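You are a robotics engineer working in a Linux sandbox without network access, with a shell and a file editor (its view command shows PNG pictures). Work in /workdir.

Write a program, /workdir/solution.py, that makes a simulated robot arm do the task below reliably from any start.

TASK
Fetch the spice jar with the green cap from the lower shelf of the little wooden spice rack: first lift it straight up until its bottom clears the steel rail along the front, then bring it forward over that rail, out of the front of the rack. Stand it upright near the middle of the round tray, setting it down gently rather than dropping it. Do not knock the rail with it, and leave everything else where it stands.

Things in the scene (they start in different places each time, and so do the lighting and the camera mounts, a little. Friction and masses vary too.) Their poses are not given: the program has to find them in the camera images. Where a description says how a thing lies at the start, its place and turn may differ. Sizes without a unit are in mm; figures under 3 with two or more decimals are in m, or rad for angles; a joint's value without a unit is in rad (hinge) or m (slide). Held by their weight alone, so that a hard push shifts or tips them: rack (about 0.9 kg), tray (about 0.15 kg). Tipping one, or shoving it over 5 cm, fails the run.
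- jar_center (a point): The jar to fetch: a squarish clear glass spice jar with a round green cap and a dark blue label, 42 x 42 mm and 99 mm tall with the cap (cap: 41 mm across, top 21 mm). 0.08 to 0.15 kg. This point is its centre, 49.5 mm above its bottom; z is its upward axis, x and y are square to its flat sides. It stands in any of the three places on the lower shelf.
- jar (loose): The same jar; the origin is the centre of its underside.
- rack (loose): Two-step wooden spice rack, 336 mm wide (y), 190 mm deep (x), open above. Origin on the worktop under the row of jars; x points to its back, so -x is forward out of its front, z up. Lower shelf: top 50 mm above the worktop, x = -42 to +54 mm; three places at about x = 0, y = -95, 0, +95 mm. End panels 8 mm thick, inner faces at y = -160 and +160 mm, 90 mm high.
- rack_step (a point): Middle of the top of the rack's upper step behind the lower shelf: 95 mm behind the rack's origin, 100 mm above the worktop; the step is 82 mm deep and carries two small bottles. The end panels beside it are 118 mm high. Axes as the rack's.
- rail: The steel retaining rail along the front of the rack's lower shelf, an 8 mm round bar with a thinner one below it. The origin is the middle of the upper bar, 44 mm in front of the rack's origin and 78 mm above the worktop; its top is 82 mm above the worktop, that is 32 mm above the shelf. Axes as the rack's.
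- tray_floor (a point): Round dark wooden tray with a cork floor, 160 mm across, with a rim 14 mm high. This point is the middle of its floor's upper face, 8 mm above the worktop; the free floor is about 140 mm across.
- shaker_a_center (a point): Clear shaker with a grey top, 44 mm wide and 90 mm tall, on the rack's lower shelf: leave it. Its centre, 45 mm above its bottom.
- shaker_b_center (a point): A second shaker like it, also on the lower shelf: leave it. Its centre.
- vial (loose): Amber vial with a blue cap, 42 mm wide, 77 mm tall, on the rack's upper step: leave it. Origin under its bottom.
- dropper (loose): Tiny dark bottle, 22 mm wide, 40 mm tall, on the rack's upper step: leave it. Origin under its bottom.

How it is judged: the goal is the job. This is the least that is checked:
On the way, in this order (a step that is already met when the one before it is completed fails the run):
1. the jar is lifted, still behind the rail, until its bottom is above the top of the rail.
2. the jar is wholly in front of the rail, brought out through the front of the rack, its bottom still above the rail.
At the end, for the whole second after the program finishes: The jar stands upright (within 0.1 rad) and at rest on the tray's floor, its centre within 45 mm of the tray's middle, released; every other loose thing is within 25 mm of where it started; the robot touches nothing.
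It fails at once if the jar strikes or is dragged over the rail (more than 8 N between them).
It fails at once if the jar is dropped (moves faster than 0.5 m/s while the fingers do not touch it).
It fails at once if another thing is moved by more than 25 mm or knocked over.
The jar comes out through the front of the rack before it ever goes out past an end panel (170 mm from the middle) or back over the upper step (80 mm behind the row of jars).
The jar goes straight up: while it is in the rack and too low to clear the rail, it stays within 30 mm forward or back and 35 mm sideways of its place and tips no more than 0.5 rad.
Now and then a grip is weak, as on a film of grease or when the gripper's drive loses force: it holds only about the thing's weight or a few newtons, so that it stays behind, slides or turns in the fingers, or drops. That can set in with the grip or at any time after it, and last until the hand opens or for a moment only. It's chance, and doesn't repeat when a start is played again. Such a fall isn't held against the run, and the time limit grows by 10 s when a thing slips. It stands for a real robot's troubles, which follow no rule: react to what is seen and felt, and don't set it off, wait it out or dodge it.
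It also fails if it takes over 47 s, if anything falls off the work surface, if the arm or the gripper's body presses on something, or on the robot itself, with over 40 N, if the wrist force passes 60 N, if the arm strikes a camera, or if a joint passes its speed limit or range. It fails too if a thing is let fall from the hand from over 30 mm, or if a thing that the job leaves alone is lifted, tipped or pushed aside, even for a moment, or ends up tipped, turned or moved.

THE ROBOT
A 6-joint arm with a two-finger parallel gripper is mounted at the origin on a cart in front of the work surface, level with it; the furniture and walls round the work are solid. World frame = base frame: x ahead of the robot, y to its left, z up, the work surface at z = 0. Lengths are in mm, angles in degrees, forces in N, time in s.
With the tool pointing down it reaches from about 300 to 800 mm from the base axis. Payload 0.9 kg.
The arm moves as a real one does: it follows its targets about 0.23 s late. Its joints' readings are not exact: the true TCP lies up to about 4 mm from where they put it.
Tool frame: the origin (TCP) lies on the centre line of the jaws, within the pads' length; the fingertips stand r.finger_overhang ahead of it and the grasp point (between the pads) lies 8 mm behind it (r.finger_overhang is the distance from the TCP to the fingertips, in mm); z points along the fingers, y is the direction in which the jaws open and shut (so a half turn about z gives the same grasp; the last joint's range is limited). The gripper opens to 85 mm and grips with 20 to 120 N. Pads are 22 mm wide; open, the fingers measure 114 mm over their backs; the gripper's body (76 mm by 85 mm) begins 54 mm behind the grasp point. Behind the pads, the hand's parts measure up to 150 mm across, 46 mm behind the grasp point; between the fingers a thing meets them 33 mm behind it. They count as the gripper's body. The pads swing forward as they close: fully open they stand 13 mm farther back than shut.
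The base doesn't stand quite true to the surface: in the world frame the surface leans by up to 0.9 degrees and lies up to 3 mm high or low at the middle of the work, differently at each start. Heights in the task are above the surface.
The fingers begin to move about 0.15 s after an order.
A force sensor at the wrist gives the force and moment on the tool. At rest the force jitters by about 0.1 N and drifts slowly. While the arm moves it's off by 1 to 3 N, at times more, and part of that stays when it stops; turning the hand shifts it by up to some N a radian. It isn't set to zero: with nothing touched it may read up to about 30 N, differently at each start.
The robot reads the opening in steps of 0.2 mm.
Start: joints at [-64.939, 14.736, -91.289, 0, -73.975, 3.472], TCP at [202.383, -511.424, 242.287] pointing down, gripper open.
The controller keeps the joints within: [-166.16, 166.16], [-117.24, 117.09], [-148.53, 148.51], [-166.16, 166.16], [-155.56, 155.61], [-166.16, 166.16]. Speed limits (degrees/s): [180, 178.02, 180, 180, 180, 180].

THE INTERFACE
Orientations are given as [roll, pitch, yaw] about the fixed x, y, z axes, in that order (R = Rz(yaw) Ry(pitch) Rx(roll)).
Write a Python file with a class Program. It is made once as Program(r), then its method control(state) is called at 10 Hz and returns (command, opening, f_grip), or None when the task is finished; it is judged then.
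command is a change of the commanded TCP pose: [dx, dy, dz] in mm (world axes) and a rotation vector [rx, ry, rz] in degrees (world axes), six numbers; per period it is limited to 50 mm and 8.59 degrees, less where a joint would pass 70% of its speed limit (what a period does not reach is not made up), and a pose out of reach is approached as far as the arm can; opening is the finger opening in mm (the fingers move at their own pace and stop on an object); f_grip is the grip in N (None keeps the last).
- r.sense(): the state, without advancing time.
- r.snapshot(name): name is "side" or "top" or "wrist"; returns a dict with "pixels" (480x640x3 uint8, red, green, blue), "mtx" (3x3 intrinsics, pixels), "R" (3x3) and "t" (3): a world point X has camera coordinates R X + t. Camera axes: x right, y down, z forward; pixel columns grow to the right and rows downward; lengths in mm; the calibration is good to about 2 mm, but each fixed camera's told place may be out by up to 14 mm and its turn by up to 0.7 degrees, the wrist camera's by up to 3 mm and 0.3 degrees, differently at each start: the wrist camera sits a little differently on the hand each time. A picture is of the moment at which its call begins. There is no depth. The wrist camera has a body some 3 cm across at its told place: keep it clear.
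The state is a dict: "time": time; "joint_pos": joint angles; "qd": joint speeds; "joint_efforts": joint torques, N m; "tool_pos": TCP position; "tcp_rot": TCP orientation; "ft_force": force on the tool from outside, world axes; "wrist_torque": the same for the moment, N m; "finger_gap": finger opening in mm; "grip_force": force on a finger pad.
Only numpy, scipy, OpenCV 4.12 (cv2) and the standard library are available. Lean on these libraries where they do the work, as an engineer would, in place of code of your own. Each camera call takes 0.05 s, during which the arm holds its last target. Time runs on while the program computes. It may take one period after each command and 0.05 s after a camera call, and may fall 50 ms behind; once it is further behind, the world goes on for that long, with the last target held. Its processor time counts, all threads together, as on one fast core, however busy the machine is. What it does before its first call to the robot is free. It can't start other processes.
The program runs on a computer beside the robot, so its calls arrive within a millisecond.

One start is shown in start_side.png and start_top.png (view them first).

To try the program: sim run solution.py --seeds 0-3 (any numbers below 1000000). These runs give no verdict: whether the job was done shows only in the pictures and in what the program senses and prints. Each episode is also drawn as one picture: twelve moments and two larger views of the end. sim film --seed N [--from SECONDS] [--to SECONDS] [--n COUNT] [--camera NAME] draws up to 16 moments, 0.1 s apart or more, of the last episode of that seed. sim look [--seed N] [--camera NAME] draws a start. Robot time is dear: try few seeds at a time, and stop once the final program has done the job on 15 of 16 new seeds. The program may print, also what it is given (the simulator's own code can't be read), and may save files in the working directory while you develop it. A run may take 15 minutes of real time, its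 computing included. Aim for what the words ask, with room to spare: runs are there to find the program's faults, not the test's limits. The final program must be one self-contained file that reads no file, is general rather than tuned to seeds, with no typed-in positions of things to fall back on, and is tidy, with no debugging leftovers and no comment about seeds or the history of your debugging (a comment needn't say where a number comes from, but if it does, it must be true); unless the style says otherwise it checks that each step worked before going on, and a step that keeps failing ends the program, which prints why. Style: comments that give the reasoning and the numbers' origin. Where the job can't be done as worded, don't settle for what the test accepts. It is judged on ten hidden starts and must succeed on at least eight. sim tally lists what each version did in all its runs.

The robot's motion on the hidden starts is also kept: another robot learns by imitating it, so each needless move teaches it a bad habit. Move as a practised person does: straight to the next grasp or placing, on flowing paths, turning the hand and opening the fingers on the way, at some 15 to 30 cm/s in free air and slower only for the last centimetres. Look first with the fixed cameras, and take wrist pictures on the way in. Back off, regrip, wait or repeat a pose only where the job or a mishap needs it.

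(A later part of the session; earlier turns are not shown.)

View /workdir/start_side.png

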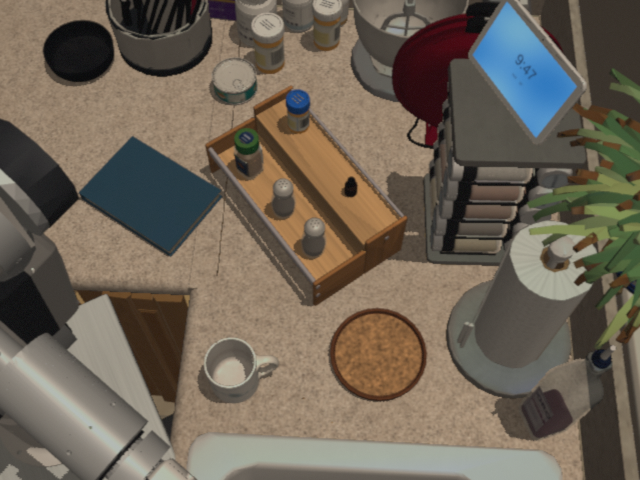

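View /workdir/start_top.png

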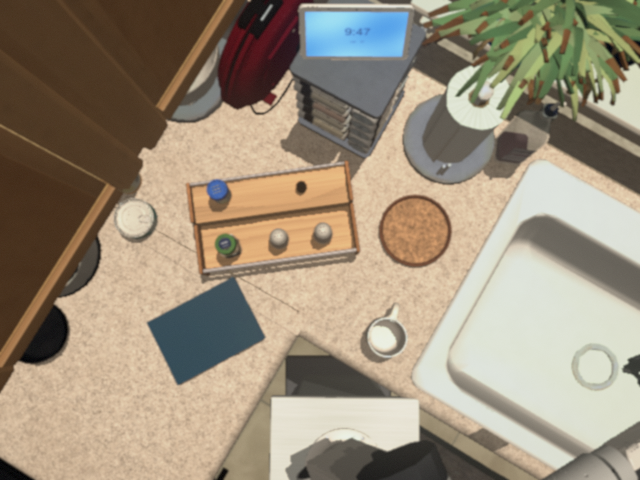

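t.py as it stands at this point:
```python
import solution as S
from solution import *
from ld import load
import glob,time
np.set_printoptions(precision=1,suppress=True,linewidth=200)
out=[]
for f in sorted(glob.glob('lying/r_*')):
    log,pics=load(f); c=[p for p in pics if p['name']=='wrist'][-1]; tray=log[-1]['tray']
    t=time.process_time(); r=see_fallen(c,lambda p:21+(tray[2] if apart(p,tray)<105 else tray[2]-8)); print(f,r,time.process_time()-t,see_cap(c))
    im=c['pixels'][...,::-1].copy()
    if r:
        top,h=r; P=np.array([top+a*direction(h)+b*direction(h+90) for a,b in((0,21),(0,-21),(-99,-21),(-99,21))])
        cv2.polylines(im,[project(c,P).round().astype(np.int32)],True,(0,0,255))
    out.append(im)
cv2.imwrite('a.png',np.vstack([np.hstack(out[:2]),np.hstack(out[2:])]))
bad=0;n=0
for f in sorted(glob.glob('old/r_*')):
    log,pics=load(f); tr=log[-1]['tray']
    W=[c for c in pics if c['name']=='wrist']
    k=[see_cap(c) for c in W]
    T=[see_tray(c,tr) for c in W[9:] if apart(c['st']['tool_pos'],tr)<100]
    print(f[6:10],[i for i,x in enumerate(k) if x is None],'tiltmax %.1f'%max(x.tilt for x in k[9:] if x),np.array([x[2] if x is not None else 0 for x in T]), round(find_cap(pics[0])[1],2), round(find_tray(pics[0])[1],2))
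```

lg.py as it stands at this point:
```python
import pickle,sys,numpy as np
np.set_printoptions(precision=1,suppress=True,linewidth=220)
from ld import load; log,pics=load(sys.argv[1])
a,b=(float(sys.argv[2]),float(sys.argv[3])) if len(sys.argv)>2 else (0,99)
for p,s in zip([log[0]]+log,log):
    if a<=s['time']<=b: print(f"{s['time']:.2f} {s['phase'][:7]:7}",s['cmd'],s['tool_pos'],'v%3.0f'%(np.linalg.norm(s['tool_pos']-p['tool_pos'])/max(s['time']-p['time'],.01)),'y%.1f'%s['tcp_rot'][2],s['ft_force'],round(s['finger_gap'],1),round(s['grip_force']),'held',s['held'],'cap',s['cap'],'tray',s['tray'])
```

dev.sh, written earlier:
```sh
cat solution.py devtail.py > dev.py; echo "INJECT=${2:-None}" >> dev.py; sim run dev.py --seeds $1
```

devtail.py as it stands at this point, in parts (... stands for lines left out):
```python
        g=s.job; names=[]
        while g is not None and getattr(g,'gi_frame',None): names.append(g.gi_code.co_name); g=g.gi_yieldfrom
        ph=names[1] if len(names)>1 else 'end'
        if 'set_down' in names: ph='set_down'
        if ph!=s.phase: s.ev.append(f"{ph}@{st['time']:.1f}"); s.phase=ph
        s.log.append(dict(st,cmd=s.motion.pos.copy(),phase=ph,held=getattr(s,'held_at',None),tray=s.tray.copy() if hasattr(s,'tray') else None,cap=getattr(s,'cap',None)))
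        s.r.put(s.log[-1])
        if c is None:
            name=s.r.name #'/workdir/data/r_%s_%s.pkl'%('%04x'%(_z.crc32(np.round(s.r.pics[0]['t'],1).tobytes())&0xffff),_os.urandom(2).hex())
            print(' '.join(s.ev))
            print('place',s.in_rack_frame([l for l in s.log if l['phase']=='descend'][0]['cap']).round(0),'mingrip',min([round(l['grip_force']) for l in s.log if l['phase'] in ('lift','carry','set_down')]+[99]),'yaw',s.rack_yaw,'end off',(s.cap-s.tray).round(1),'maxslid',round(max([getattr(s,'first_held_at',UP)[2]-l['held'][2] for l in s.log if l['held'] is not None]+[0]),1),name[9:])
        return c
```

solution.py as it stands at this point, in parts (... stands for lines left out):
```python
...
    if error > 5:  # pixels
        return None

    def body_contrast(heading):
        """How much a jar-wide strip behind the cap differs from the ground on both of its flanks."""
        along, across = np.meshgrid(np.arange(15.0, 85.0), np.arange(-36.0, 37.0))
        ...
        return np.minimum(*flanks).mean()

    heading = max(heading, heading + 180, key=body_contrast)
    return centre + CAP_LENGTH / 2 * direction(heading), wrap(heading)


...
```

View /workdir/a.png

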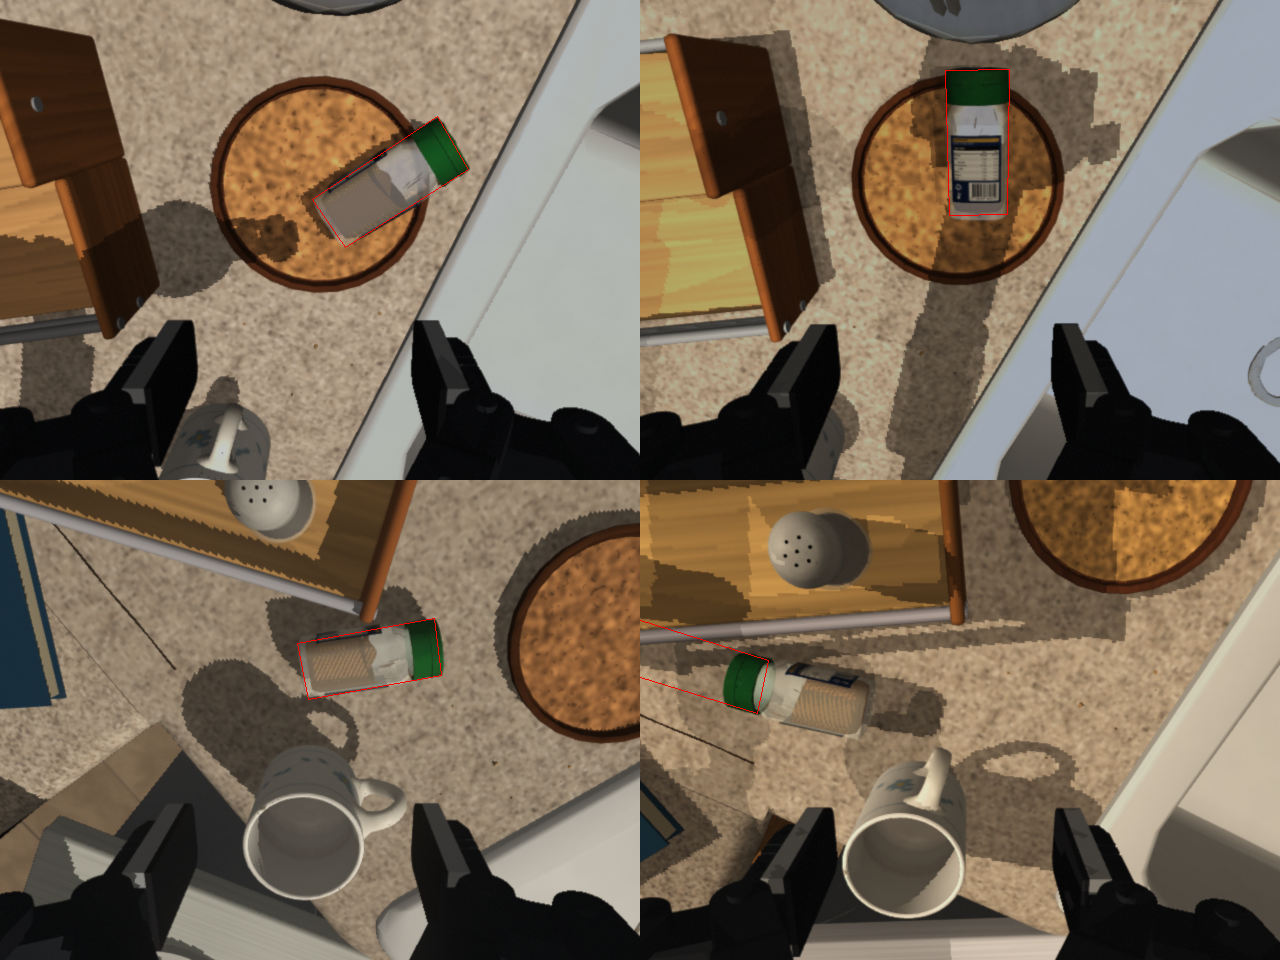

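```bash
cd /workdir; python3 - <<'E'
s=open('solution.py').read()
a=s.index("    def body_contrast"); b=s.index("    return centre + CAP_LENGTH")
s=s[:a]+'''    def neck_evidence(heading):
        """The empty glass just behind the cap is greyer than the ground on either side of it."""
        along, across = np.meshgrid(np.arange(14.0, 32.0), np.arange(-36.0, 37.0))
        strip = sample(light, project(cam, centre + 10 * UP - along[..., None] * direction(heading)
                                      + across[..., None] * direction(heading + 90)))
        colour = np.abs(strip[..., 0] - strip[..., 2])
        return min(np.median(colour[:10]), np.median(colour[-10:])) - np.median(colour[np.abs(across) < 14])

    print("NECK", neck_evidence(heading), neck_evidence(heading + 180), error)
    heading = max(heading, heading + 180, key=neck_evidence)
'''+s[b:]
open('solution.py','w').write(s)
s=open('devtail.py').read()
s=s.replace("        if 'set_down' in names: ph='set_down'\n","        if 'set_down' in names: ph='set_down'\n")
a=s.index("            print('place'")
s=s[:a]+"""            print('place',s.in_rack_frame([l for l in s.log if l['phase']=='descend'][0]['cap']).round(0),'mingrip',min([round(l['grip_force']) for l in s.log if l['phase'] in ('lift','carry','set_down')]+[99]),'yaw',s.rack_yaw,'end off',(s.cap-s.tray).round(1),'slid',round(float(np.ptp([l['held'][2] for l in s.log if l['held'] is not None])),1),name[9:])
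            J=np.array([l['joint_pos'] for l in s.log]); 
            if INJECT: print('joints',J.min(0).round(),J.max(0).round())
        return c
"""
open('devtail.py','w').write(s)
E
python3 t.py | head -8;  sh dev.sh 20-23 "('carry',0.5,1.6,0.3,46)"
```

```text
NECK -0.18037081 0.19070101 1.709043550812297
lying/r_0761_c818.pk (array([ 526.4, -276. ,   37.6]), np.float64(-63.66683252422098)) 0.01584489599999994 None
NECK 0.8439889 0.005970001 1.2243700079562785
lying/r_52f6_77f0.pk (array([ 596.3, -218.2,   32. ]), np.float64(-1.8583569620462015)) 0.012461584999999942 None
NECK -0.006770134 0.12186146 1.6854629096717884
lying/r_d99d_1eb7.pk (array([433.2, -68.1,  21. ]), np.float64(-54.40293619572503)) 0.01140073500000005 None
NECK 0.14632487 -0.219352 2.2662691791068643
lying/r_e00b_d23b.pk (array([404.5,  95.3,  21. ]), np.float64(69.06260293769836)) 0.011995694999999973 None
seed 20: ran (10.12 s, 0.07 s of it while the program computed)
  peaks (forces smoothed over 0.04 s; joint_speed as a share of its limit): {'wrist_N': 13.19, 'joint_speed': 0.26}
  printed:
    NECK -0.003150463 0.12694645 1.801107243329928
    Stopped: the jar has fallen where the fingers have no room beside the rack
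    fly_in@0.0 descend@3.2 grasp@4.8 lift@5.2 carry@5.8 release@7.6 find_again@7.9 end@8.8
    place [ -1.  94. 147.] mingrip 0 yaw 8.5 end off [-55.8 115.8  13. ] slid 100.2 data/r_d99d_07a5.pk
    joints [ -65.  -14. -121.   -0.  -74.  -20.] [ 39.  17. -91.   0. -58.  26.]
seed 21: ran (32.77 s, 0.07 s of it while the program computed)
  peaks (forces smoothed over 0.04 s; joint_speed as a share of its limit): {'wrist_N': 13.54, 'joint_speed': 0.39}
  printed:
    NECK -0.17663336 0.1876111 1.6493874889434539
    NECK -0.010056257 0.7840426 2.130082936390478
    fly_in@0.0 descend@2.5 grasp@3.9 lift@4.3 carry@4.9 set_down@6.6 release@7.0 find_again@7.4 lay_on_tray@8.2 find_again@16.8 stand_up@18.9 find_again@29.7 end@31.4
    place [  8. -98. 143.] mingrip 0 yaw 1.0 end off [ 6.   6.5 96.4] slid 98.5 data/r_0761_f6ec.pk
    joints [ -65.   -6. -119.   -0.  -79. -130.] [  8.  40. -91.  44. -49.  94.]
seed 22: ran (35.38 s, 0.07 s of it while the program computed)
  peaks (forces smoothed over 0.04 s; joint_speed as a share of its limit): {'wrist_N': 15.51, 'joint_speed': 0.38}
  printed:
    NECK 0.27843904 -0.026287079 1.1395740939799681
    NECK -0.29903913 0.8614 2.0468850533277148
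    fly_in@0.0 descend@2.3 grasp@3.7 lift@4.1 set_down@4.6 release@4.9 descend@5.1 grasp@5.9 lift@6.3 carry@6.9 set_down@8.5 release@8.8 find_again@9.2 lay_on_tray@10.0 find_again@19.3 stand_up@21.4 find_again@32.3 end@34.0
    place [ -1. -92. 148.] mingrip 0 yaw 3.0 end off [ 4.   3.  95.4] slid 104.2 data/r_52f6_1448.pk
    joints [ -65.   -6. -120.   -0.  -80. -129.] [  3.  42. -89.  44. -50.  94.]
seed 23: ran (35.33 s, 0.07 s of it while the program computed)
  peaks (forces smoothed over 0.04 s; joint_speed as a share of its limit): {'wrist_N': 26.28, 'joint_speed': 0.38}
  printed:
    NECK 0.0035657883 0.1278069 1.6801977331191178
    NECK 0.017603397 0.7121892 1.726803326174312
    fly_in@0.0 descend@2.7 grasp@4.1 lift@4.5 carry@5.1 release@6.8 find_again@7.1 lay_on_tray@8.0 find_again@19.3 stand_up@21.4 find_again@32.3 end@34.0
    place [  4.  -0. 141.] mingrip 0 yaw 1.0 end off [ 2.4  2.1 98.6] slid 121.5 data/r_e00b_2c8f.pk
    joints [ -65.   -7. -127.   -0.  -80. -128.] [ 17.  43. -87.  44. -42.  93.]
seed 20 drawn, picture: /workdir/pics/film_54_20.png
seed 21 drawn, picture: /workdir/pics/film_54_21.png
seed 22 drawn, picture: /workdir/pics/film_54_22.png
seed 23 drawn, picture: /workdir/pics/film_54_23.png
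4 run
```

View /workdir/pics/film_54_23.png

```bash
cd /workdir; python3 lg.py data/r_52f6_1448.pk 2.2 7 | cut -c1-165; python3 lg.py data/r_e00b_2c8f.pk 2.5 5 | cut -c1-165;  python3 lg.py data/r_e00b_2c8f.pk 8 35 | cut -c1-115 | awk 'NR%2==0'
```

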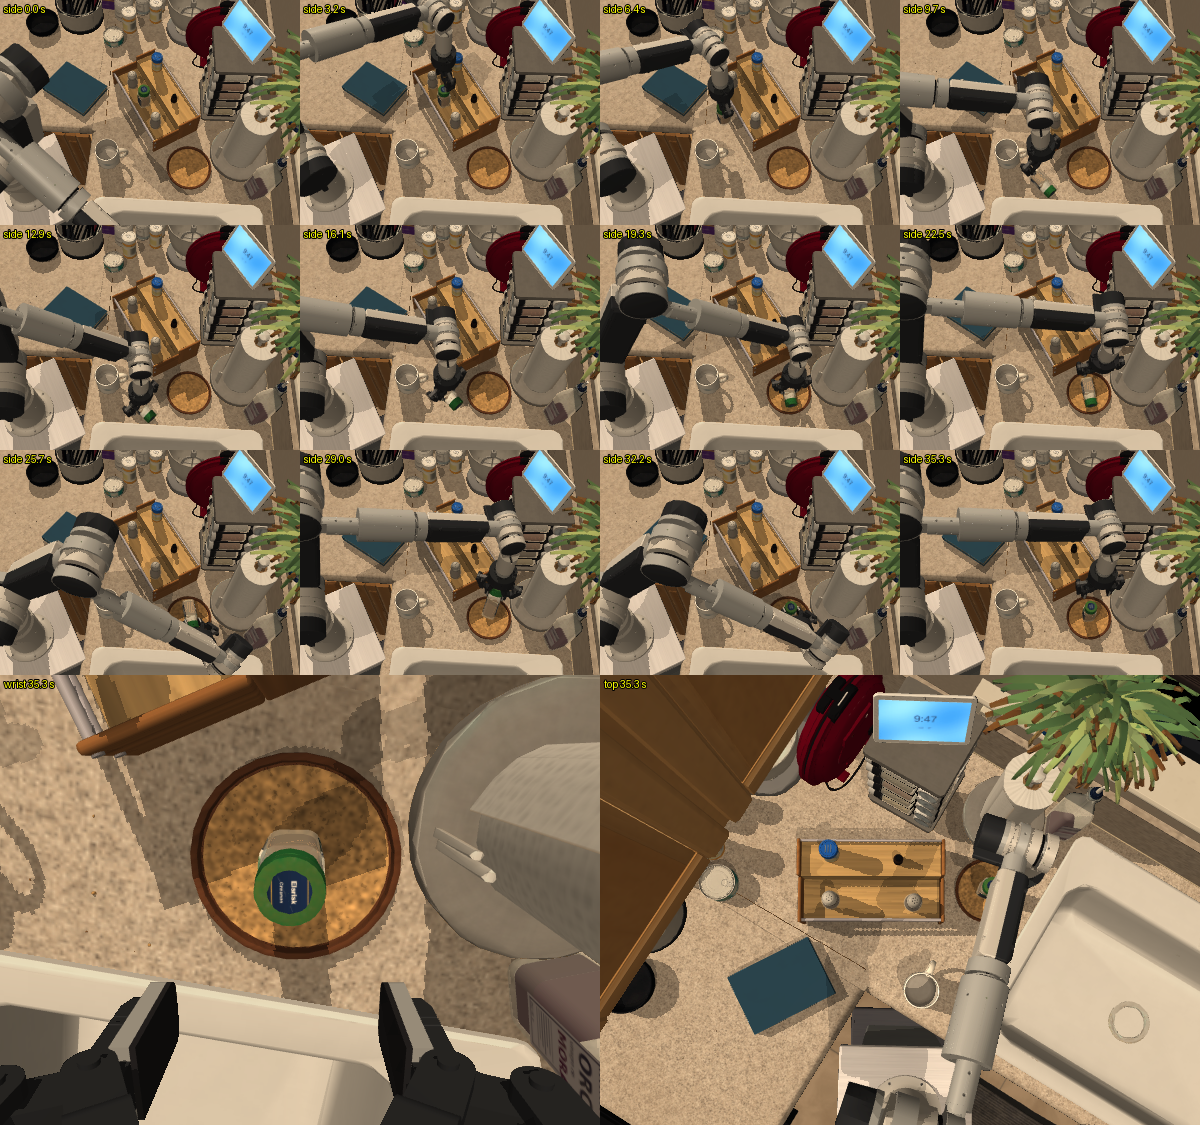

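```text
2.27 descend [456.  -33.7 229.7] [ 408.1 -122.6  233.7] v277 y-13.3 [ -3.1  -7.7 -12.6] 65.9 0 held None cap [476.5  -4.5 149. ] tray [ 514.5 -200.5    8. ]
2.42 descend [470.  -13.  228.4] [425.9 -88.2 232.8] v258 y-8.4 [ -3.3  -6.7 -11.5] 65.9 0 held None cap [476.2  -5.6 149. ] tray [ 514.5 -200.5    8. ]
2.58 descend [475.9  -5.9 220. ] [442.9 -56.7 232.2] v239 y-4.7 [ -3.8  -6.8 -12.4] 65.9 0 held None cap [476.5  -5.5 149. ] tray [ 514.5 -200.5    8. ]
2.73 descend [476.5  -5.5 201.5] [457.9 -30.7 230.8] v200 y-3.4 [ -2.8  -7.2 -12.3] 65.9 0 held None cap [476.6  -5.4 149. ] tray [ 514.5 -200.5    8. ]
2.88 descend [476.8  -5.4 179.5] [468.7 -15.2 225.2] v131 y-3.2 [ -2.8  -6.1 -12. ] 65.9 0 held None cap [477.5  -5.5 151. ] tray [ 514.5 -200.5    8. ]
3.02 descend [477.3  -5.5 158.2] [475.8  -9.  213.5] v100 y-3.2 [ -2.7  -6.7 -11.8] 65.9 0 held None cap [477.6  -5.4 151. ] tray [ 514.5 -200.5    8. ]
3.17 descend [477.6  -5.4 137.4] [477.3  -7.  194.2] v129 y-3.2 [ -3.4  -6.6 -12.1] 65.9 0 held None cap [477.6  -5.3 150.6] tray [ 514.5 -200.5    8. ]
3.33 descend [477.6  -5.3 127.6] [477.8  -6.3 173.1] v141 y-3.2 [ -2.4  -6.6 -12.6] 65.9 0 held None cap [477.6  -5.3 150.6] tray [ 514.5 -200.5    8. ]
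3.42 descend [477.6  -5.3 122.7] [478.3  -6.1 158.7] v144 y-3.1 [ -2.7  -7.5 -13.1] 65.9 0 held None cap [477.6  -5.3 150.6] tray [ 514.5 -200.5    8. ]
3.52 descend [477.6  -5.3 121.6] [478.1  -6.  144.9] v139 y-3.0 [ -2.5  -7.3 -12.5] 65.9 0 held None cap [477.6  -5.3 150.6] tray [ 514.5 -200.5    8. ]
3.62 descend [477.6  -5.3 121.6] [477.8  -5.8 134.4] v104 y-3.0 [ -2.5  -7.4 -12.6] 65.9 0 held None cap [477.6  -5.3 150.6] tray [ 514.5 -200.5    8. ]
3.73 grasp   [477.6  -5.3 121.6] [477.7  -5.7 128.2] v 62 y-2.9 [ -2.6  -7.4 -12.7] 65.9 0 held None cap [477.6  -5.3 150.6] tray [ 514.5 -200.5    8. ]
3.83 grasp   [477.6  -5.3 121.6] [477.8  -5.6 125.2] v 30 y-2.9 [ -2.8  -7.1 -12.7] 65.9 0 held None cap [477.6  -5.3 150.6] tray [ 514.5 -200.5    8. ]
3.92 grasp   [477.6  -5.3 121.6] [477.9  -5.5 123.8] v 14 y-2.9 [ -2.3  -7.  -12.4] 60.3 0 held None cap [477.6  -5.3 150.6] tray [ 514.5 -200.5    8. ]
4.03 grasp   [477.6  -5.3 121.6] [477.9  -5.5 123.1] v  7 y-2.9 [ -2.5  -7.2 -12.2] 45.4 0 held None cap [477.6  -5.3 150.6] tray [ 514.5 -200.5    8. ]
4.12 lift    [477.6  -5.3 124.8] [478.1  -5.5 123.1] v  2 y-2.9 [-2.8 -6.8 -0.3] 40.2 51 held [  0.2   0.4 -27.2] cap [478.2  -5.9 150.3] tray [ 514.5 -200.5    9.3]
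4.28 lift    [477.6  -5.3 140.5] [478.   -5.4 122.9] v  1 y-2.9 [ -2.5  -7.2 -10.2] 40.2 51 held [  0.2   0.4 -27.4] cap [478.2  -5.9 150.3] tray [ 514.5 -200.5    9
4.42 lift    [477.6  -5.3 162.8] [477.7  -5.5 122.9] v  2 y-2.9 [ -2.   -6.8 -12.1] 41.1 8 held [  0.1   0.4 -27.3] cap [478.2  -5.9 150.3] tray [ 514.5 -200.5    9.
4.58 set_dow [477.6  -5.3 130.2] [474.8  -5.6 129.5] v 48 y-2.9 [ -3.1  -7.2 -14.2] 41.1 7 held [  0.2   0.4 -20.9] cap [478.2  -5.9 150.3] tray [ 514.5 -200.5    9.
4.72 set_dow [478.5  -5.4 129.5] [477.8  -5.5 147.8] v123 y-2.9 [ -2.4  -6.6 -11.1] 41.0 5 held [-2.3  0.4 -2.9] cap [478.2  -5.9 150.3] tray [ 514.5 -200.5    9.3]
4.88 release [478.5  -5.4 146.1] [480.5  -5.3 146.1] v 22 y-2.9 [ -2.2  -6.3 -10.4] 40.8 9 held [-4.7  0.4 -4.5] cap [478.2  -5.9 150.3] tray [ 514.5 -200.5    9.3]
5.03 release [478.5  -5.4 146.1] [479.1  -5.4 136.6] v 64 y-2.9 [ -2.2  -7.1 -11.6] 41.0 9 held [-4.7  0.4 -4.5] cap [478.2  -5.9 150.3] tray [ 514.5 -200.5    9.3]
5.12 descend [478.3  -5.4 144.6] [478.2  -5.4 136.3] v  9 y-2.9 [ -2.4  -6.8 -12.3] 46.8 0 held [-4.7  0.4 -4.5] cap [475.6  -5.2 150.4] tray [ 514.5 -200.5    9.3]
5.28 descend [477.8  -5.3 140. ] [476.8  -5.5 140.2] v 28 y-2.9 [ -2.5  -7.3 -12.5] 65.7 0 held [-4.7  0.4 -4.5] cap [475.6  -5.2 150.4] tray [ 514.5 -200.5    9.3]
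5.38 descend [476.9  -5.3 132.8] [477.8  -5.5 142.8] v 28 y-2.9 [ -2.3  -7.2 -11.8] 65.9 0 held [-4.7  0.4 -4.5] cap [475.6  -5.2 150.4] tray [ 514.5 -200.5    9.3]
5.47 descend [476.1  -5.2 126. ] [477.9  -5.4 143. ] v  2 y-2.9 [ -2.5  -7.1 -11.9] 65.9 0 held [-4.7  0.4 -4.5] cap [475.6  -5.2 150.4] tray [ 514.5 -200.5    9.3]
5.58 descend [475.7  -5.2 122.3] [479.7  -5.3 142.4] v 20 y-3.0 [ -2.2  -7.2 -11.6] 65.9 0 held [-4.7  0.4 -4.5] cap [475.6  -5.2 150.4] tray [ 514.5 -200.5    9.3]
5.67 descend [475.6  -5.2 121.4] [479.   -5.4 137.3] v 52 y-3.1 [ -2.9  -7.2 -12.3] 65.9 0 held [-4.7  0.4 -4.5] cap [475.6  -5.2 150.4] tray [ 514.5 -200.5    9.3]
5.78 descend [475.6  -5.2 121.4] [477.4  -5.5 130.7] v 68 y-3.3 [ -2.9  -7.2 -12. ] 65.9 0 held [-4.7  0.4 -4.5] cap [475.6  -5.2 150.4] tray [ 514.5 -200.5    9.3]
5.88 grasp   [475.6  -5.2 121.4] [476.4  -5.5 126.3] v 45 y-3.4 [ -2.6  -7.6 -12. ] 65.9 0 held [-4.7  0.4 -4.5] cap [475.6  -5.2 150.4] tray [ 514.5 -200.5    9.3]
5.97 grasp   [475.6  -5.2 121.4] [476.1  -5.6 124. ] v 22 y-3.4 [ -2.7  -6.9 -12.3] 65.9 0 held [-4.7  0.4 -4.5] cap [475.6  -5.2 150.4] tray [ 514.5 -200.5    9.3]
6.08 grasp   [475.6  -5.2 121.4] [476.   -5.6 123.1] v 10 y-3.5 [ -3.   -7.1 -12.2] 60.3 0 held [-4.7  0.4 -4.5] cap [475.6  -5.2 150.4] tray [ 514.5 -200.5    9.3]
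6.17 grasp   [475.6  -5.2 121.4] [475.9  -5.6 122.6] v  5 y-3.5 [ -2.7  -7.  -12.1] 45.4 0 held [-4.7  0.4 -4.5] cap [475.6  -5.2 150.4] tray [ 514.5 -200.5    9.3]
6.28 lift    [475.6  -5.2 124.6] [476.1  -5.7 122.6] v  3 y-3.5 [-3.1 -5.1 -0.9] 40.2 51 held [ -0.3   0.4 -27.7] cap [475.8  -6.  150.3] tray [ 514.5 -200.5    9.3]
6.42 lift    [475.6  -5.2 140.3] [476.   -5.7 122.5] v  1 y-3.5 [-3.  -7.  -9.6] 40.2 50 held [ -0.3   0.4 -27.8] cap [475.8  -6.  150.3] tray [ 514.5 -200.5    9.3]
6.58 lift    [475.6  -5.2 162.6] [475.7  -5.7 122.5] v  3 y-3.5 [ -2.2  -7.1 -12.9] 40.6 34 held [ -0.3   0.4 -27.8] cap [475.8  -6.  150.3] tray [ 514.5 -200.5    9
6.72 lift    [475.6  -5.2 183.2] [472.8  -5.9 129.4] v 50 y-3.5 [ -2.7  -6.9 -14.3] 40.6 32 held [ -0.    0.4 -28.2] cap [475.8  -6.  150.3] tray [ 514.5 -200.5    9
6.88 carry   [472.4  -5.4 192.2] [475.2  -5.7 149.2] v133 y-3.5 [ -2.9  -7.3 -14. ] 40.6 32 held [ -0.2   0.4 -28. ] cap [475.8  -6.  150.3] tray [ 514.5 -200.5    9
2.58 fly_in  [465.6  44.6 230. ] [426.3 -38.5 233.7] v278 y-13.9 [-8.6  6.4 -1.1] 65.9 0 held None cap [489.  94. 149.] tray [ 525. -194.    8.]
2.67 descend [479.9  75.  229.4] [438.2 -13.3 233.3] v278 y-11.0 [-8.9  6.4 -1. ] 65.9 0 held None cap [492.4 102.9 149. ] tray [ 528.4 -185.1    8. ]
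2.83 descend [489.2  95.4 227.8] [454.3  21.6 232.5] v256 y-7.0 [-8.9  6.1 -0.7] 65.9 0 held None cap [492.  102.1 149. ] tray [ 528.4 -185.1    8. ]
2.98 descend [491.9 101.8 218.3] [468.8  52.6 232. ] v228 y-4.0 [-9.2  5.8 -1.4] 65.9 0 held None cap [491.6 101.2 149. ] tray [ 528.4 -185.1    8. ]
3.12 descend [491.6 101.2 199. ] [480.2  77.9 230.5] v185 y-2.6 [-9.2  5.7 -1.1] 65.9 0 held None cap [491.3 100.5 149. ] tray [ 528.4 -185.1    8. ]
3.27 descend [491.6 100.5 177.3] [487.4  92.8 223.7] v119 y-2.6 [-9.5  6.2 -0.3] 65.9 0 held None cap [492.5  99.9 153. ] tray [ 528.4 -185.1    8. ]
3.42 descend [492.5  99.9 158. ] [492.5  98.8 211.7] v 96 y-2.7 [-8.9  6.6 -0.7] 65.9 0 held None cap [494.   99.6 157. ] tray [ 528.4 -185.1    8. ]
3.58 descend [493.7  99.7 140.7] [492.5  99.8 192. ] v132 y-2.9 [-10.    6.   -0.9] 65.9 0 held None cap [494.1  99.8 156.7] tray [ 528.4 -185.1    8. ]
3.73 descend [494.1  99.7 132.5] [492.7  99.9 171.8] v134 y-3.0 [-9.3  5.6 -0.8] 65.9 0 held None cap [494.1  99.8 156.7] tray [ 528.4 -185.1    8. ]
3.83 descend [494.1  99.8 128.4] [493.3 100.1 158.9] v129 y-3.0 [-9.3  5.8 -0.7] 65.9 0 held None cap [494.1  99.8 156.7] tray [ 528.4 -185.1    8. ]
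3.92 descend [494.1  99.8 127.7] [493.5 100.1 146.9] v121 y-3.0 [-9.7  6.1 -1. ] 65.9 0 held None cap [494.1  99.8 156.7] tray [ 528.4 -185.1    8. ]
4.03 descend [494.1  99.8 127.7] [493.7 100.2 138.1] v 88 y-3.0 [-9.7  5.9 -0.9] 65.9 0 held None cap [494.1  99.8 156.7] tray [ 528.4 -185.1    8. ]
4.12 grasp   [494.1  99.8 127.7] [493.8 100.2 133.1] v 50 y-3.0 [-9.4  6.5 -0.6] 65.9 0 held None cap [494.1  99.8 156.7] tray [ 528.4 -185.1    8. ]
4.22 grasp   [494.1  99.8 127.7] [494.  100.3 130.7] v 24 y-3.0 [-9.3  6.4 -0.9] 65.9 0 held None cap [494.1  99.8 156.7] tray [ 528.4 -185.1    8. ]
4.33 grasp   [494.1  99.8 127.7] [494.2 100.3 129.6] v 11 y-3.0 [-9.5  6.  -1. ] 60.3 0 held None cap [494.1  99.8 156.7] tray [ 528.4 -185.1    8. ]
4.42 grasp   [494.1  99.8 127.7] [494.2 100.2 129.1] v  6 y-2.9 [-9.5  5.9 -0.9] 45.4 0 held None cap [494.1  99.8 156.7] tray [ 528.4 -185.1    8. ]
4.53 lift    [494.1  99.8 131. ] [494.6 100.1 129.2] v  5 y-2.9 [-10.    8.1  14.2] 40.2 51 held [  0.7   0.2 -27.6] cap [495.2  99.9 156.7] tray [ 528.4 -185.1   15
4.67 lift    [494.1  99.8 146.6] [494.6 100.1 129.2] v  0 y-2.9 [-9.9  8.  14.2] 40.2 51 held [  0.7   0.2 -27.6] cap [495.2  99.9 156.7] tray [ 528.4 -185.1   15.7]
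4.83 lift    [494.1  99.8 169. ] [494.5 100.1 129.2] v  1 y-2.9 [-8.4  8.4  7.4] 40.2 50 held [  0.7   0.2 -27.5] cap [495.2  99.9 156.7] tray [ 528.4 -185.1   15.7]
4.97 lift    [494.1  99.8 189.6] [491.3  99.2 134.8] v 43 y-2.9 [-9.3  6.4 -3. ] 40.2 50 held [  0.9   0.2 -27.8] cap [495.2  99.9 156.7] tray [ 528.4 -185.1   15.7]
8.22 lay_on_ [ 415.3 -101.5  258.6] [423.2 -94.  261.4] v 10 y-3.3 [-9.2  6.6 -1.3] 65.9 0 held [ 2.9 57.4 93.7] ca
8.43 lay_on_ [ 401.7 -115.3  252.4] [420.8 -98.  262.7] v 34 y-7.2 [-8.8  6.  -0.6] 65.9 0 held [ 2.9 57.4 93.7] ca
8.62 lay_on_ [ 387.2 -129.9  245.9] [ 410.4 -107.9  258.4] v 83 y-16.7 [-8.7  6.3 -1.1] 65.9 0 held [ 2.9 57.4 93.7
8.82 lay_on_ [ 372.7 -144.6  239.3] [ 397.1 -121.4  252.6] v102 y-29.5 [-9.6  6.3 -1.5] 65.9 0 held [ 2.9 57.4 93.7
9.03 lay_on_ [ 359.3 -158.1  233.3] [ 383.  -135.8  246.2] v107 y-43.2 [-7.7  5.7 -1.5] 65.9 0 held [ 2.9 57.4 93.7
9.22 lay_on_ [ 352.6 -164.9  228.1] [ 369.  -149.9  239.9] v101 y-56.6 [-8.2  6.1 -0.8] 65.9 0 held [ 2.9 57.4 93.7
9.43 lay_on_ [ 352.  -165.5  211.6] [ 358.8 -160.3  234.3] v 69 y-66.4 [-8.5  4.6 -1. ] 65.9 0 held [ 2.9 57.4 93.7
9.62 lay_on_ [ 352.  -165.5  183. ] [ 354.8 -164.7  224.7] v 60 y-70.6 [-8.9  5.6 -0.7] 65.9 0 held [ 2.9 57.4 93.7
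9.82 lay_on_ [ 352.  -165.5  153. ] [ 353.3 -165.4  201.1] v135 y-71.7 [-8.6  5.6 -1.2] 65.9 0 held [ 2.9 57.4 93.7
10.03 lay_on_ [ 352.  -165.5  125.6] [ 353.1 -165.6  172.6] v143 y-72.0 [-8.5  5.3 -0.8] 65.9 0 held [ 2.9 57.4 93.
10.22 lay_on_ [ 352.  -165.5  112.8] [ 352.9 -165.6  144.2] v139 y-72.0 [-8.   5.3 -0.8] 65.9 0 held [ 2.9 57.4 93.
10.43 lay_on_ [ 352.  -165.5  108.1] [ 352.5 -165.5  123.3] v 90 y-72.1 [-8.9  6.4 -1.5] 65.9 0 held [ 2.9 57.4 93.
10.62 lay_on_ [ 352.  -165.5  103.3] [ 352.4 -165.5  113.3] v 40 y-72.1 [-8.7  5.7 -1.3] 65.9 0 held [ 2.9 57.4 93.
10.82 lay_on_ [ 352.  -165.5   98.5] [ 352.3 -165.7  107.4] v 28 y-72.0 [-8.9  5.8 -1.4] 65.9 0 held [ 2.9 57.4 93.
11.03 lay_on_ [ 352.  -165.5   93.7] [ 352.2 -165.7  102.2] v 25 y-72.0 [-8.6  5.8 -0.7] 65.9 0 held [ 2.9 57.4 93.
11.22 lay_on_ [ 352.  -165.5   88.9] [ 352.1 -165.8   97.3] v 24 y-72.0 [-8.7  5.8 -0.6] 65.9 0 held [ 2.9 57.4 93.
11.43 lay_on_ [ 352.  -165.5   84.1] [ 352.1 -165.8   92.5] v 24 y-72.0 [-8.8  6.3 -0.8] 65.9 0 held [ 2.9 57.4 93.
11.62 lay_on_ [ 352.  -165.5   79.3] [ 352.1 -165.8   87.7] v 24 y-72.0 [-8.6  5.3 -0.8] 65.9 0 held [ 2.9 57.4 93.
11.82 lay_on_ [ 352.  -165.5   74.5] [ 352.1 -165.8   82.8] v 24 y-72.0 [-8.5  5.6 -0.7] 65.9 0 held [ 2.9 57.4 93.
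12.03 lay_on_ [ 352.  -165.5   69.7] [ 352.1 -165.8   78. ] v 24 y-72.0 [-8.9  5.7 -1. ] 65.9 0 held [ 2.9 57.4 93.
12.22 lay_on_ [ 352.  -165.5   64.9] [ 352.1 -165.8   73.3] v 24 y-72.0 [-9.   5.5 -0.7] 65.9 0 held [ 2.9 57.4 93.
12.43 lay_on_ [ 352.  -165.5   60.1] [ 352.1 -165.8   68.4] v 24 y-72.0 [-8.5  5.3 -0.6] 65.9 0 held [ 2.9 57.4 93.
12.62 lay_on_ [ 352.  -165.5   55.3] [ 352.1 -165.8   63.6] v 24 y-72.0 [-8.4  5.5 -1. ] 65.9 0 held [ 2.9 57.4 93.
12.82 lay_on_ [ 352.  -165.5   50.5] [ 352.1 -165.8   58.8] v 24 y-72.0 [-8.9  5.6 -1. ] 65.9 0 held [ 2.9 57.4 93.
13.03 lay_on_ [ 352.  -165.5   45.7] [ 352.1 -165.8   54. ] v 24 y-72.0 [-9.1  5.8 -0.7] 65.9 0 held [ 2.9 57.4 93.
13.22 lay_on_ [ 352.  -165.5   40.9] [ 352.1 -165.8   49.2] v 24 y-72.0 [-8.8  5.4 -0.8] 65.9 0 held [ 2.9 57.4 93.
13.43 lay_on_ [ 352.  -165.5   36.1] [ 352.1 -165.8   44.5] v 24 y-72.0 [-9.   5.3 -0.9] 65.9 0 held [ 2.9 57.4 93.
13.62 lay_on_ [ 352.  -165.5   31.8] [ 352.1 -165.8   39.6] v 24 y-72.0 [-8.8  5.3 -1.6] 65.9 0 held [ 2.9 57.4 93.
13.82 lay_on_ [ 352.  -165.5   31.7] [ 352.  -165.8   35.1] v 22 y-72.0 [-8.7  5.4 -1.1] 65.9 0 held [ 2.9 57.4 93.
14.03 lay_on_ [ 352.  -165.5   31.7] [ 352.  -165.7   32.9] v  7 y-72.0 [-8.9  5.  -0.8] 65.9 0 held [ 2.9 57.4 93.
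14.22 lay_on_ [ 352.  -165.5   31.7] [ 352.1 -165.8   32.5] v  1 y-72.0 [-8.9  5.3 -0.9] 65.9 0 held [ 2.9 57.4 93.
14.43 lay_on_ [ 352.  -165.5   31.7] [ 352.1 -165.8   32.4] v  0 y-72.0 [-9.   5.3 -1.1] 60.3 0 held [ 2.9 57.4 93.
14.62 lay_on_ [ 352.  -165.5   32.3] [ 352.4 -166.    32.6] v  4 y-72.0 [-7.7  9.2 24.7] 40.0 50 held [ 2.9 57.4 93
14.82 lay_on_ [ 352.  -165.5   43.1] [ 352.4 -166.    32.6] v  0 y-72.0 [-7.7  9.3 25.1] 40.0 50 held [ 2.9 57.4 93
15.03 lay_on_ [ 352.  -165.5   69.2] [ 350.1 -165.2   34.7] v 31 y-72.0 [-9.   5.1 -3.2] 39.8 50 held [ 2.9 57.4 93
15.22 lay_on_ [ 352.  -165.5   99.2] [ 350.  -165.2   53.4] v120 y-72.0 [-9.1  5.7 -1.9] 39.8 50 held [ 2.9 57.4 93
15.43 lay_on_ [ 352.  -165.5  129.2] [ 351.3 -165.7   80.8] v139 y-72.0 [-9.6  5.9 -1.4] 39.8 50 held [ 2.9 57.4 93
15.62 lay_on_ [ 353.1 -165.6  158.5] [ 351.5 -165.8  110. ] v147 y-72.0 [-9.6  5.8 -2.4] 39.8 50 held [ 2.9 57.4 93
15.82 lay_on_ [ 371.  -167.6  177.6] [ 352.2 -166.1  139.5] v147 y-72.2 [-9.5  6.  -2.1] 39.8 50 held [ 2.9 57.4 93
16.02 lay_on_ [ 411.7 -172.1  182.6] [ 360.9 -168.6  165.2] v137 y-74.4 [-9.2  5.6 -2.6] 39.8 50 held [ 2.9 57.4 93
16.23 lay_on_ [ 457.4 -177.2  184.6] [ 388.8 -172.3  181.1] v171 y-80.3 [-8.8  5.7 -2.2] 39.8 50 held [ 2.9 57.4 93
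16.43 lay_on_ [ 500.9 -182.1  186.5] [ 429.1 -177.   186.3] v213 y-88.8 [-9.6  4.9 -2.4] 39.8 50 held [ 2.9 57.4 93
16.62 lay_on_ [ 525.2 -184.8  186.2] [ 472.6 -181.9  189. ] v218 y-97.9 [-8.2  5.4 -2. ] 39.8 50 held [ 2.9 57.4 93
16.82 lay_on_ [ 528.4 -185.1  172.3] [ 507.  -185.7  189.3] v152 y-105.0 [-8.1  5.4 -2.3] 39.8 50 held [ 2.9 57.4 9
17.02 lay_on_ [ 528.4 -185.1  144.4] [ 521.5 -186.7  182.2] v 68 y-108.3 [-8.9  5.4 -1.7] 39.8 50 held [ 2.9 57.4 9
17.23 lay_on_ [ 528.4 -185.1  114.4] [ 529.3 -186.8  163.3] v111 y-109.1 [-8.5  5.4 -1.7] 39.8 50 held [ 2.9 57.4 9
17.43 lay_on_ [ 528.4 -185.1   84.4] [ 529.1 -186.   133.6] v152 y-109.3 [-8.1  5.4 -2.1] 39.8 50 held [ 2.9 57.4 9
17.62 lay_on_ [ 528.4 -185.1   60.2] [ 529.  -185.7  103.6] v150 y-109.3 [-8.4  4.7 -1.1] 39.8 50 held [ 2.9 57.4 9
17.82 lay_on_ [ 528.4 -185.1   51.9] [ 528.7 -185.6   76. ] v130 y-109.3 [-9.2  5.8 -1.8] 39.8 50 held [ 2.9 57.4 9
18.02 lay_on_ [ 528.4 -185.1   49.9] [ 528.5 -185.5   59.3] v 66 y-109.3 [-8.7  5.3 -2.5] 39.8 50 held [ 2.9 57.4 9
18.23 lay_on_ [ 528.4 -185.1   47.5] [ 528.7 -185.6   53.3] v 22 y-109.3 [-8.8  4.6 -2.3] 39.8 50 held [ 2.9 57.4 9
18.43 lay_on_ [ 528.4 -185.1   45.1] [ 528.7 -185.5   50.1] v 15 y-109.3 [-9.   5.2 -2.3] 39.8 50 held [ 2.9 57.4 9
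18.62 lay_on_ [ 528.4 -185.1   42.7] [ 528.6 -185.4   47.3] v 13 y-109.3 [-8.8  5.  -2.1] 39.8 50 held [ 2.9 57.4 9
18.82 lay_on_ [ 528.4 -185.1   40.3] [ 528.6 -185.4   44.8] v 12 y-109.3 [-8.7  4.8 -1.9] 39.8 50 held [ 2.9 57.4 9
19.02 lay_on_ [ 528.4 -185.1   37.9] [ 528.6 -185.4   42.4] v 12 y-109.3 [-9.1  5.3 -2. ] 39.8 50 held [ 2.9 57.4 9
19.23 lay_on_ [ 528.4 -185.1   41.9] [ 528.6 -185.4   41.9] v  0 y-109.3 [-12.4   6.4  17. ] 39.8 52 held [ 2.9 57.
19.43 find_ag [ 528.4 -185.1   45.8] [ 528.9 -185.5   41.4] v  1 y-109.3 [-8.8  5.4 -1. ] 60.4 0 held [ 2.9 57.4 93
19.62 find_ag [ 528.4 -185.1   65. ] [ 527.8 -185.2   41.5] v 12 y-109.3 [-8.9  5.1 -1.2] 65.9 0 held [ 2.9 57.4 93
19.82 find_ag [ 528.4 -185.1   94.4] [ 525.7 -184.6   51.9] v 76 y-109.3 [-9.7  4.9 -1.8] 65.9 0 held [ 2.9 57.4 93
20.02 find_ag [ 528.4 -185.1  124.4] [ 528.1 -185.3   77.8] v139 y-109.3 [-8.9  5.4 -2.1] 65.9 0 held [ 2.9 57.4 93
20.23 find_ag [ 528.4 -185.1  154.4] [ 528.8 -185.4  106.8] v147 y-109.3 [-8.9  4.7 -0.5] 65.9 0 held [ 2.9 57.4 93
20.43 find_ag [ 528.4 -185.1  184.4] [ 529.  -185.5  136.5] v149 y-109.3 [-8.6  4.8 -0.4] 65.9 0 held [ 2.9 57.4 93
20.62 find_ag [ 528.4 -185.1  212.8] [ 529.  -185.5  166.4] v150 y-109.3 [-8.8  5.2 -1.1] 65.9 0 held [ 2.9 57.4 93
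20.82 find_ag [ 528.4 -185.1  228.2] [ 529.  -185.5  195.7] v144 y-109.3 [-8.5  5.7 -0.8] 65.9 0 held [ 2.9 57.4 93
21.02 find_ag [ 528.4 -185.1  230. ] [ 529.  -185.5  217.9] v 96 y-109.3 [-8.6  5.3 -0.7] 65.9 0 held [ 2.9 57.4 93
21.23 find_ag [ 528.4 -185.1  230. ] [ 528.7 -185.4  227.2] v 32 y-109.3 [-9.   5.1 -0.9] 65.9 0 held [ 2.9 57.4 93
21.43 stand_u [ 528.4 -185.1  230. ] [ 528.5 -185.3  229.6] v  8 y-109.3 [-8.8  5.2 -0.7] 65.9 0 held [ 2.9 57.4 93
21.68 stand_u [ 528.4 -185.1  230. ] [ 528.5 -185.3  230.3] v  2 y-109.3 [-8.8  5.1 -0.8] 65.9 0 held [ 2.9 57.4 93
21.88 stand_u [ 528.4 -185.1  229.9] [ 528.5 -185.4  230.5] v  1 y-109.2 [-8.6  5.1 -0.9] 65.9 0 held [ 2.9 57.4 93
22.07 stand_u [ 527.9 -186.9  223.2] [ 528.5 -185.3  230.5] v  0 y-108.9 [-8.7  4.8 -1. ] 65.9 0 held [ 2.9 57.4 93
22.27 stand_u [ 526.1 -192.6  201. ] [ 528.9 -183.6  229.5] v  8 y-108.2 [-8.9  5.7 -1.3] 65.9 0 held [ 2.9 57.4 93
22.48 stand_u [ 523.8 -200.   172.1] [ 529.4 -187.7  218.7] v 82 y-107.9 [-9.2  5.3 -0.8] 65.9 0 held [ 2.9 57.4 93
22.68 stand_u [ 521.5 -207.4  143.1] [ 526.8 -194.2  193.3] v143 y-107.8 [-9.3  5.4 -0. ] 65.9 0 held [ 2.9 57.4 93
22.88 stand_u [ 519.5 -213.8  118.3] [ 522.8 -201.1  162.9] v153 y-108.0 [-8.4  5.  -1.4] 65.9 0 held [ 2.9 57.4 93
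23.07 stand_u [ 518.7 -216.3  104.2] [ 520.8 -208.7  135.7] v137 y-108.1 [-9.1  3.6 -1.3] 65.9 0 held [ 2.9 57.4 93
23.27 stand_u [ 518.6 -216.4   83.9] [ 519.7 -214.5  115.9] v 92 y-108.2 [-8.6  4.2 -0.6] 65.9 0 held [ 2.9 57.4 93
23.48 stand_u [ 518.6 -216.4   57.9] [ 519.2 -215.8   98.6] v 92 y-108.1 [-8.9  5.2 -0.1] 65.9 0 held [ 2.9 57.4 93
23.68 stand_u [ 518.6 -216.4   46.7] [ 519.  -216.    74.4] v126 y-108.1 [-8.9  5.6 -1.2] 65.9 0 held [ 2.9 57.4 93
23.88 stand_u [ 518.6 -216.4   42.5] [ 518.6 -216.1   55.5] v 79 y-108.3 [-8.9  4.5 -1.1] 65.9 0 held [ 2.9 57.4 93
24.07 stand_u [ 518.6 -216.4   38.2] [ 518.9 -216.6   47.3] v 34 y-108.2 [-9.   4.9 -0.5] 65.9 0 held [ 2.9 57.4 93
24.27 stand_u [ 518.6 -216.4   38.1] [ 518.8 -216.7   41.9] v 25 y-108.2 [-8.7  5.5 -1.2] 65.9 0 held [ 2.9 57.4 93
24.48 stand_u [ 518.6 -216.4   38.1] [ 518.8 -216.7   39.4] v  8 y-108.2 [-8.8  5.1 -1.3] 65.9 0 held [ 2.9 57.4 93
24.68 stand_u [ 518.6 -216.4   38.1] [ 518.8 -216.7   38.9] v  2 y-108.2 [-8.7  5.1 -1.1] 65.9 0 held [ 2.9 57.4 93
24.88 stand_u [ 518.6 -216.4   38.1] [ 518.8 -216.7   38.7] v  1 y-108.2 [-8.8  5.3 -1.2] 60.3 0 held [ 2.9 57.4 93
25.07 stand_u [ 518.6 -216.4   38.6] [ 519.1 -216.8   38.9] v  4 y-108.2 [-9.3  5.1  1.8] 39.4 50 held [ 2.9 57.4 9
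25.27 stand_u [ 518.6 -216.4   49.4] [ 519.1 -216.8   38.9] v  0 y-108.2 [-9.3  5.2  1.8] 39.4 50 held [ 2.9 57.4 9
25.48 stand_u [ 518.7 -216.3   75.6] [ 519.2 -216.7   41.2] v 23 y-108.5 [-9.   5.4 -2.7] 39.4 50 held [ 2.9 57.4 9
25.68 stand_u [ 519.5 -213.8  105.2] [ 519.7 -217.7   61.2] v118 y-108.4 [-9.   5.4 -2.7] 39.4 50 held [ 2.9 57.4 9
25.88 stand_u [ 521.3 -207.8  134.5] [ 519.2 -218.6   88.5] v138 y-108.5 [-9.6  5.8 -3.4] 39.4 50 held [ 2.9 57.4 9
26.07 stand_u [ 523.5 -200.9  163.6] [ 519.4 -213.6  117.2] v145 y-108.6 [-9.6  4.3 -3. ] 39.4 50 held [ 2.9 57.4 9
26.27 stand_u [ 525.7 -194.   192.7] [ 520.8 -206.7  146.2] v149 y-108.5 [-8.9  5.1 -1.5] 39.4 50 held [ 2.9 57.4 9
26.48 stand_u [ 527.6 -187.9  218.4] [ 522.4 -199.5  175. ] v149 y-108.4 [-9.6  4.7 -1.6] 39.4 50 held [ 2.9 57.4 9
26.68 stand_u [ 528.4 -185.3  229.4] [ 524.8 -192.8  202.2] v134 y-107.4 [-8.4  4.7 -2. ] 39.4 50 held [ 2.9 57.4 9
26.88 stand_u [ 528.4 -185.1  230. ] [ 525.5 -187.4  219.9] v 79 y-102.4 [-9.2  6.  -2.3] 39.4 50 held [ 2.9 57.4 9
27.07 stand_u [ 528.4 -185.1  230. ] [ 526.5 -186.   227.6] v 27 y-92.0 [-8.7  5.9 -1.9] 39.4 50 held [ 2.9 57.4 93
27.27 stand_u [ 528.4 -185.1  230. ] [ 526.5 -186.1  229.4] v  6 y-79.0 [-9.1  6.5 -2.1] 39.4 50 held [ 2.9 57.4 93
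27.48 stand_u [ 528.4 -185.1  230. ] [ 526.5 -186.2  229.8] v  1 y-65.3 [-8.5  5.2 -1.8] 39.4 50 held [ 2.9 57.4 93
27.68 stand_u [ 528.4 -185.1  230. ] [ 526.5 -186.3  230. ] v  1 y-51.3 [-8.6  5.9 -1.8] 39.4 50 held [ 2.9 57.4 93
27.88 stand_u [ 528.4 -185.1  230. ] [ 526.5 -186.3  230. ] v  0 y-37.3 [-8.5  5.9 -2.5] 39.4 50 held [ 2.9 57.4 93
28.07 stand_u [ 528.4 -185.1  230. ] [ 526.6 -186.3  230. ] v  0 y-23.3 [-8.8  5.4 -2.9] 39.4 50 held [ 2.9 57.4 93
28.27 stand_u [ 528.4 -185.1  230. ] [ 526.6 -186.3  230. ] v  0 y-9.3 [-9.1  6.5 -2. ] 39.4 50 held [ 2.9 57.4 93.
28.48 stand_u [ 528.4 -185.1  230. ] [ 526.5 -186.3  230. ] v  0 y4.7 [-9.6  5.1 -1.8] 39.4 50 held [ 2.9 57.4 93.7
28.68 stand_u [ 528.4 -185.1  230. ] [ 526.5 -186.3  230. ] v  0 y18.7 [-9.1  5.1 -3. ] 39.4 50 held [ 2.9 57.4 93.
28.88 stand_u [ 528.4 -185.1  230. ] [ 526.5 -186.3  230. ] v  0 y32.8 [-9.5  6.  -2. ] 39.4 50 held [ 2.9 57.4 93.
29.07 stand_u [ 528.4 -185.2  225.2] [ 526.4 -186.2  230.1] v  0 y46.8 [-10.    6.   -2.3] 39.4 50 held [ 2.9 57.4 
29.27 stand_u [ 528.3 -185.5  207.8] [ 526.7 -184.1  229.3] v 18 y59.7 [-10.4   6.8  -1.6] 39.4 50 held [ 2.9 57.4 
29.48 stand_u [ 528.2 -185.9  184.3] [ 526.2 -182.8  220.8] v 64 y67.5 [-10.4   6.2  -2. ] 39.4 50 held [ 2.9 57.4 
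29.68 stand_u [ 528.  -186.2  163.4] [ 525.3 -183.   199.4] v115 y70.1 [-9.9  6.  -1.8] 39.4 50 held [ 2.9 57.4 93.
29.88 stand_u [ 528.  -186.4  151. ] [ 524.7 -183.8  177. ] v108 y70.5 [-11.1   4.5  -2.4] 39.4 50 held [ 2.9 57.4 
30.07 stand_u [ 528.  -186.4  132. ] [ 525.4 -185.6  160.7] v 74 y70.5 [-9.5  5.8 -2.6] 39.4 50 held [ 2.9 57.4 93.
30.27 stand_u [ 528.  -186.4  111.4] [ 526.9 -186.   146.1] v 79 y70.8 [-9.3  6.2 -1.8] 39.4 50 held [ 2.9 57.4 93.
30.48 stand_u [ 528.  -186.4  105.5] [ 528.9 -186.8  126.1] v102 y71.0 [-10.    5.9  -2. ] 39.4 50 held [ 2.9 57.4 
30.68 stand_u [ 528.  -186.4  103.1] [ 528.7 -186.8  112.2] v 58 y70.8 [-10.2   5.6  -2.5] 39.4 50 held [ 2.9 57.4 
30.88 stand_u [ 528.  -186.4  100.7] [ 528.4 -186.8  106.5] v 22 y70.8 [-10.3   6.   -2. ] 39.4 50 held [ 2.9 57.4 
31.07 stand_u [ 528.  -186.4   98.3] [ 528.2 -186.7  103.2] v 15 y70.7 [-9.7  5.6 -1.9] 39.4 50 held [ 2.9 57.4 93.
31.27 stand_u [ 528.  -186.4   95.9] [ 528.2 -186.7  100.5] v 13 y70.7 [-10.1   6.   -1.9] 39.4 50 held [ 2.9 57.4 
31.48 stand_u [ 528.  -186.4   93.5] [ 528.1 -186.7   98. ] v 12 y70.7 [-10.2   5.8  -2.1] 39.4 50 held [ 2.9 57.4 
31.68 stand_u [ 528.  -186.4   91.1] [ 528.1 -186.7   95.5] v 12 y70.7 [-10.    5.3  -2.1] 39.4 50 held [ 2.9 57.4 
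31.88 stand_u [ 528.  -186.4   88.7] [ 528.1 -186.7   93.1] v 12 y70.7 [-9.8  5.4 -2.2] 39.4 50 held [ 2.9 57.4 93.
32.08 stand_u [ 528.  -186.4   90.9] [ 528.2 -186.6   90.9] v 11 y70.7 [-10.3   5.7   1.7] 39.4 51 held [ 2.9 57.4 
32.27 find_ag [ 527.7 -187.1   91.6] [ 528.5 -186.4   90.5] v  2 y70.7 [-10.1   5.4  -0.6] 45.4 0 held [ 2.9 57.4 9
32.48 find_ag [ 523.6 -199.   104.2] [ 528.4 -186.7   90.5] v  2 y70.6 [-10.1   5.9  -0.8] 65.9 0 held [ 2.9 57.4 9
32.67 find_ag [ 517.6 -216.   122.4] [ 524.1 -191.1   94.3] v 56 y70.2 [-10.4   5.9  -0.9] 65.9 0 held [ 2.9 57.4 9
32.88 find_ag [ 517.2 -217.1  134.1] [ 520.9 -206.7  111.8] v124 y70.6 [-10.    4.8  -0.9] 65.9 0 held [ 2.9 57.4 9
33.08 find_ag [ 519.9 -209.5  156.9] [ 516.9 -216.8  126. ] v 80 y70.3 [-10.2   5.   -1.2] 65.9 0 held [ 2.9 57.4 9
33.27 find_ag [ 523.2 -200.1  185.1] [ 518.1 -216.6  144.6] v 99 y70.3 [-11.    4.2  -1.1] 65.9 0 held [ 2.9 57.4 9
33.48 find_ag [ 526.4 -191.   212.3] [ 520.1 -208.2  169.2] v138 y70.4 [-9.4  6.2 -0.4] 65.9 0 held [ 2.9 57.4 93.7
33.67 find_ag [ 528.2 -185.9  227.8] [ 522.9 -198.7  196.3] v145 y70.5 [-10.7   6.5  -1.9] 65.9 0 held [ 2.9 57.4 9
33.88 find_ag [ 528.4 -185.1  230. ] [ 526.7 -190.9  218.6] v106 y70.7 [-9.9  5.2 -1. ] 65.9 0 held [ 2.9 57.4 93.7
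```

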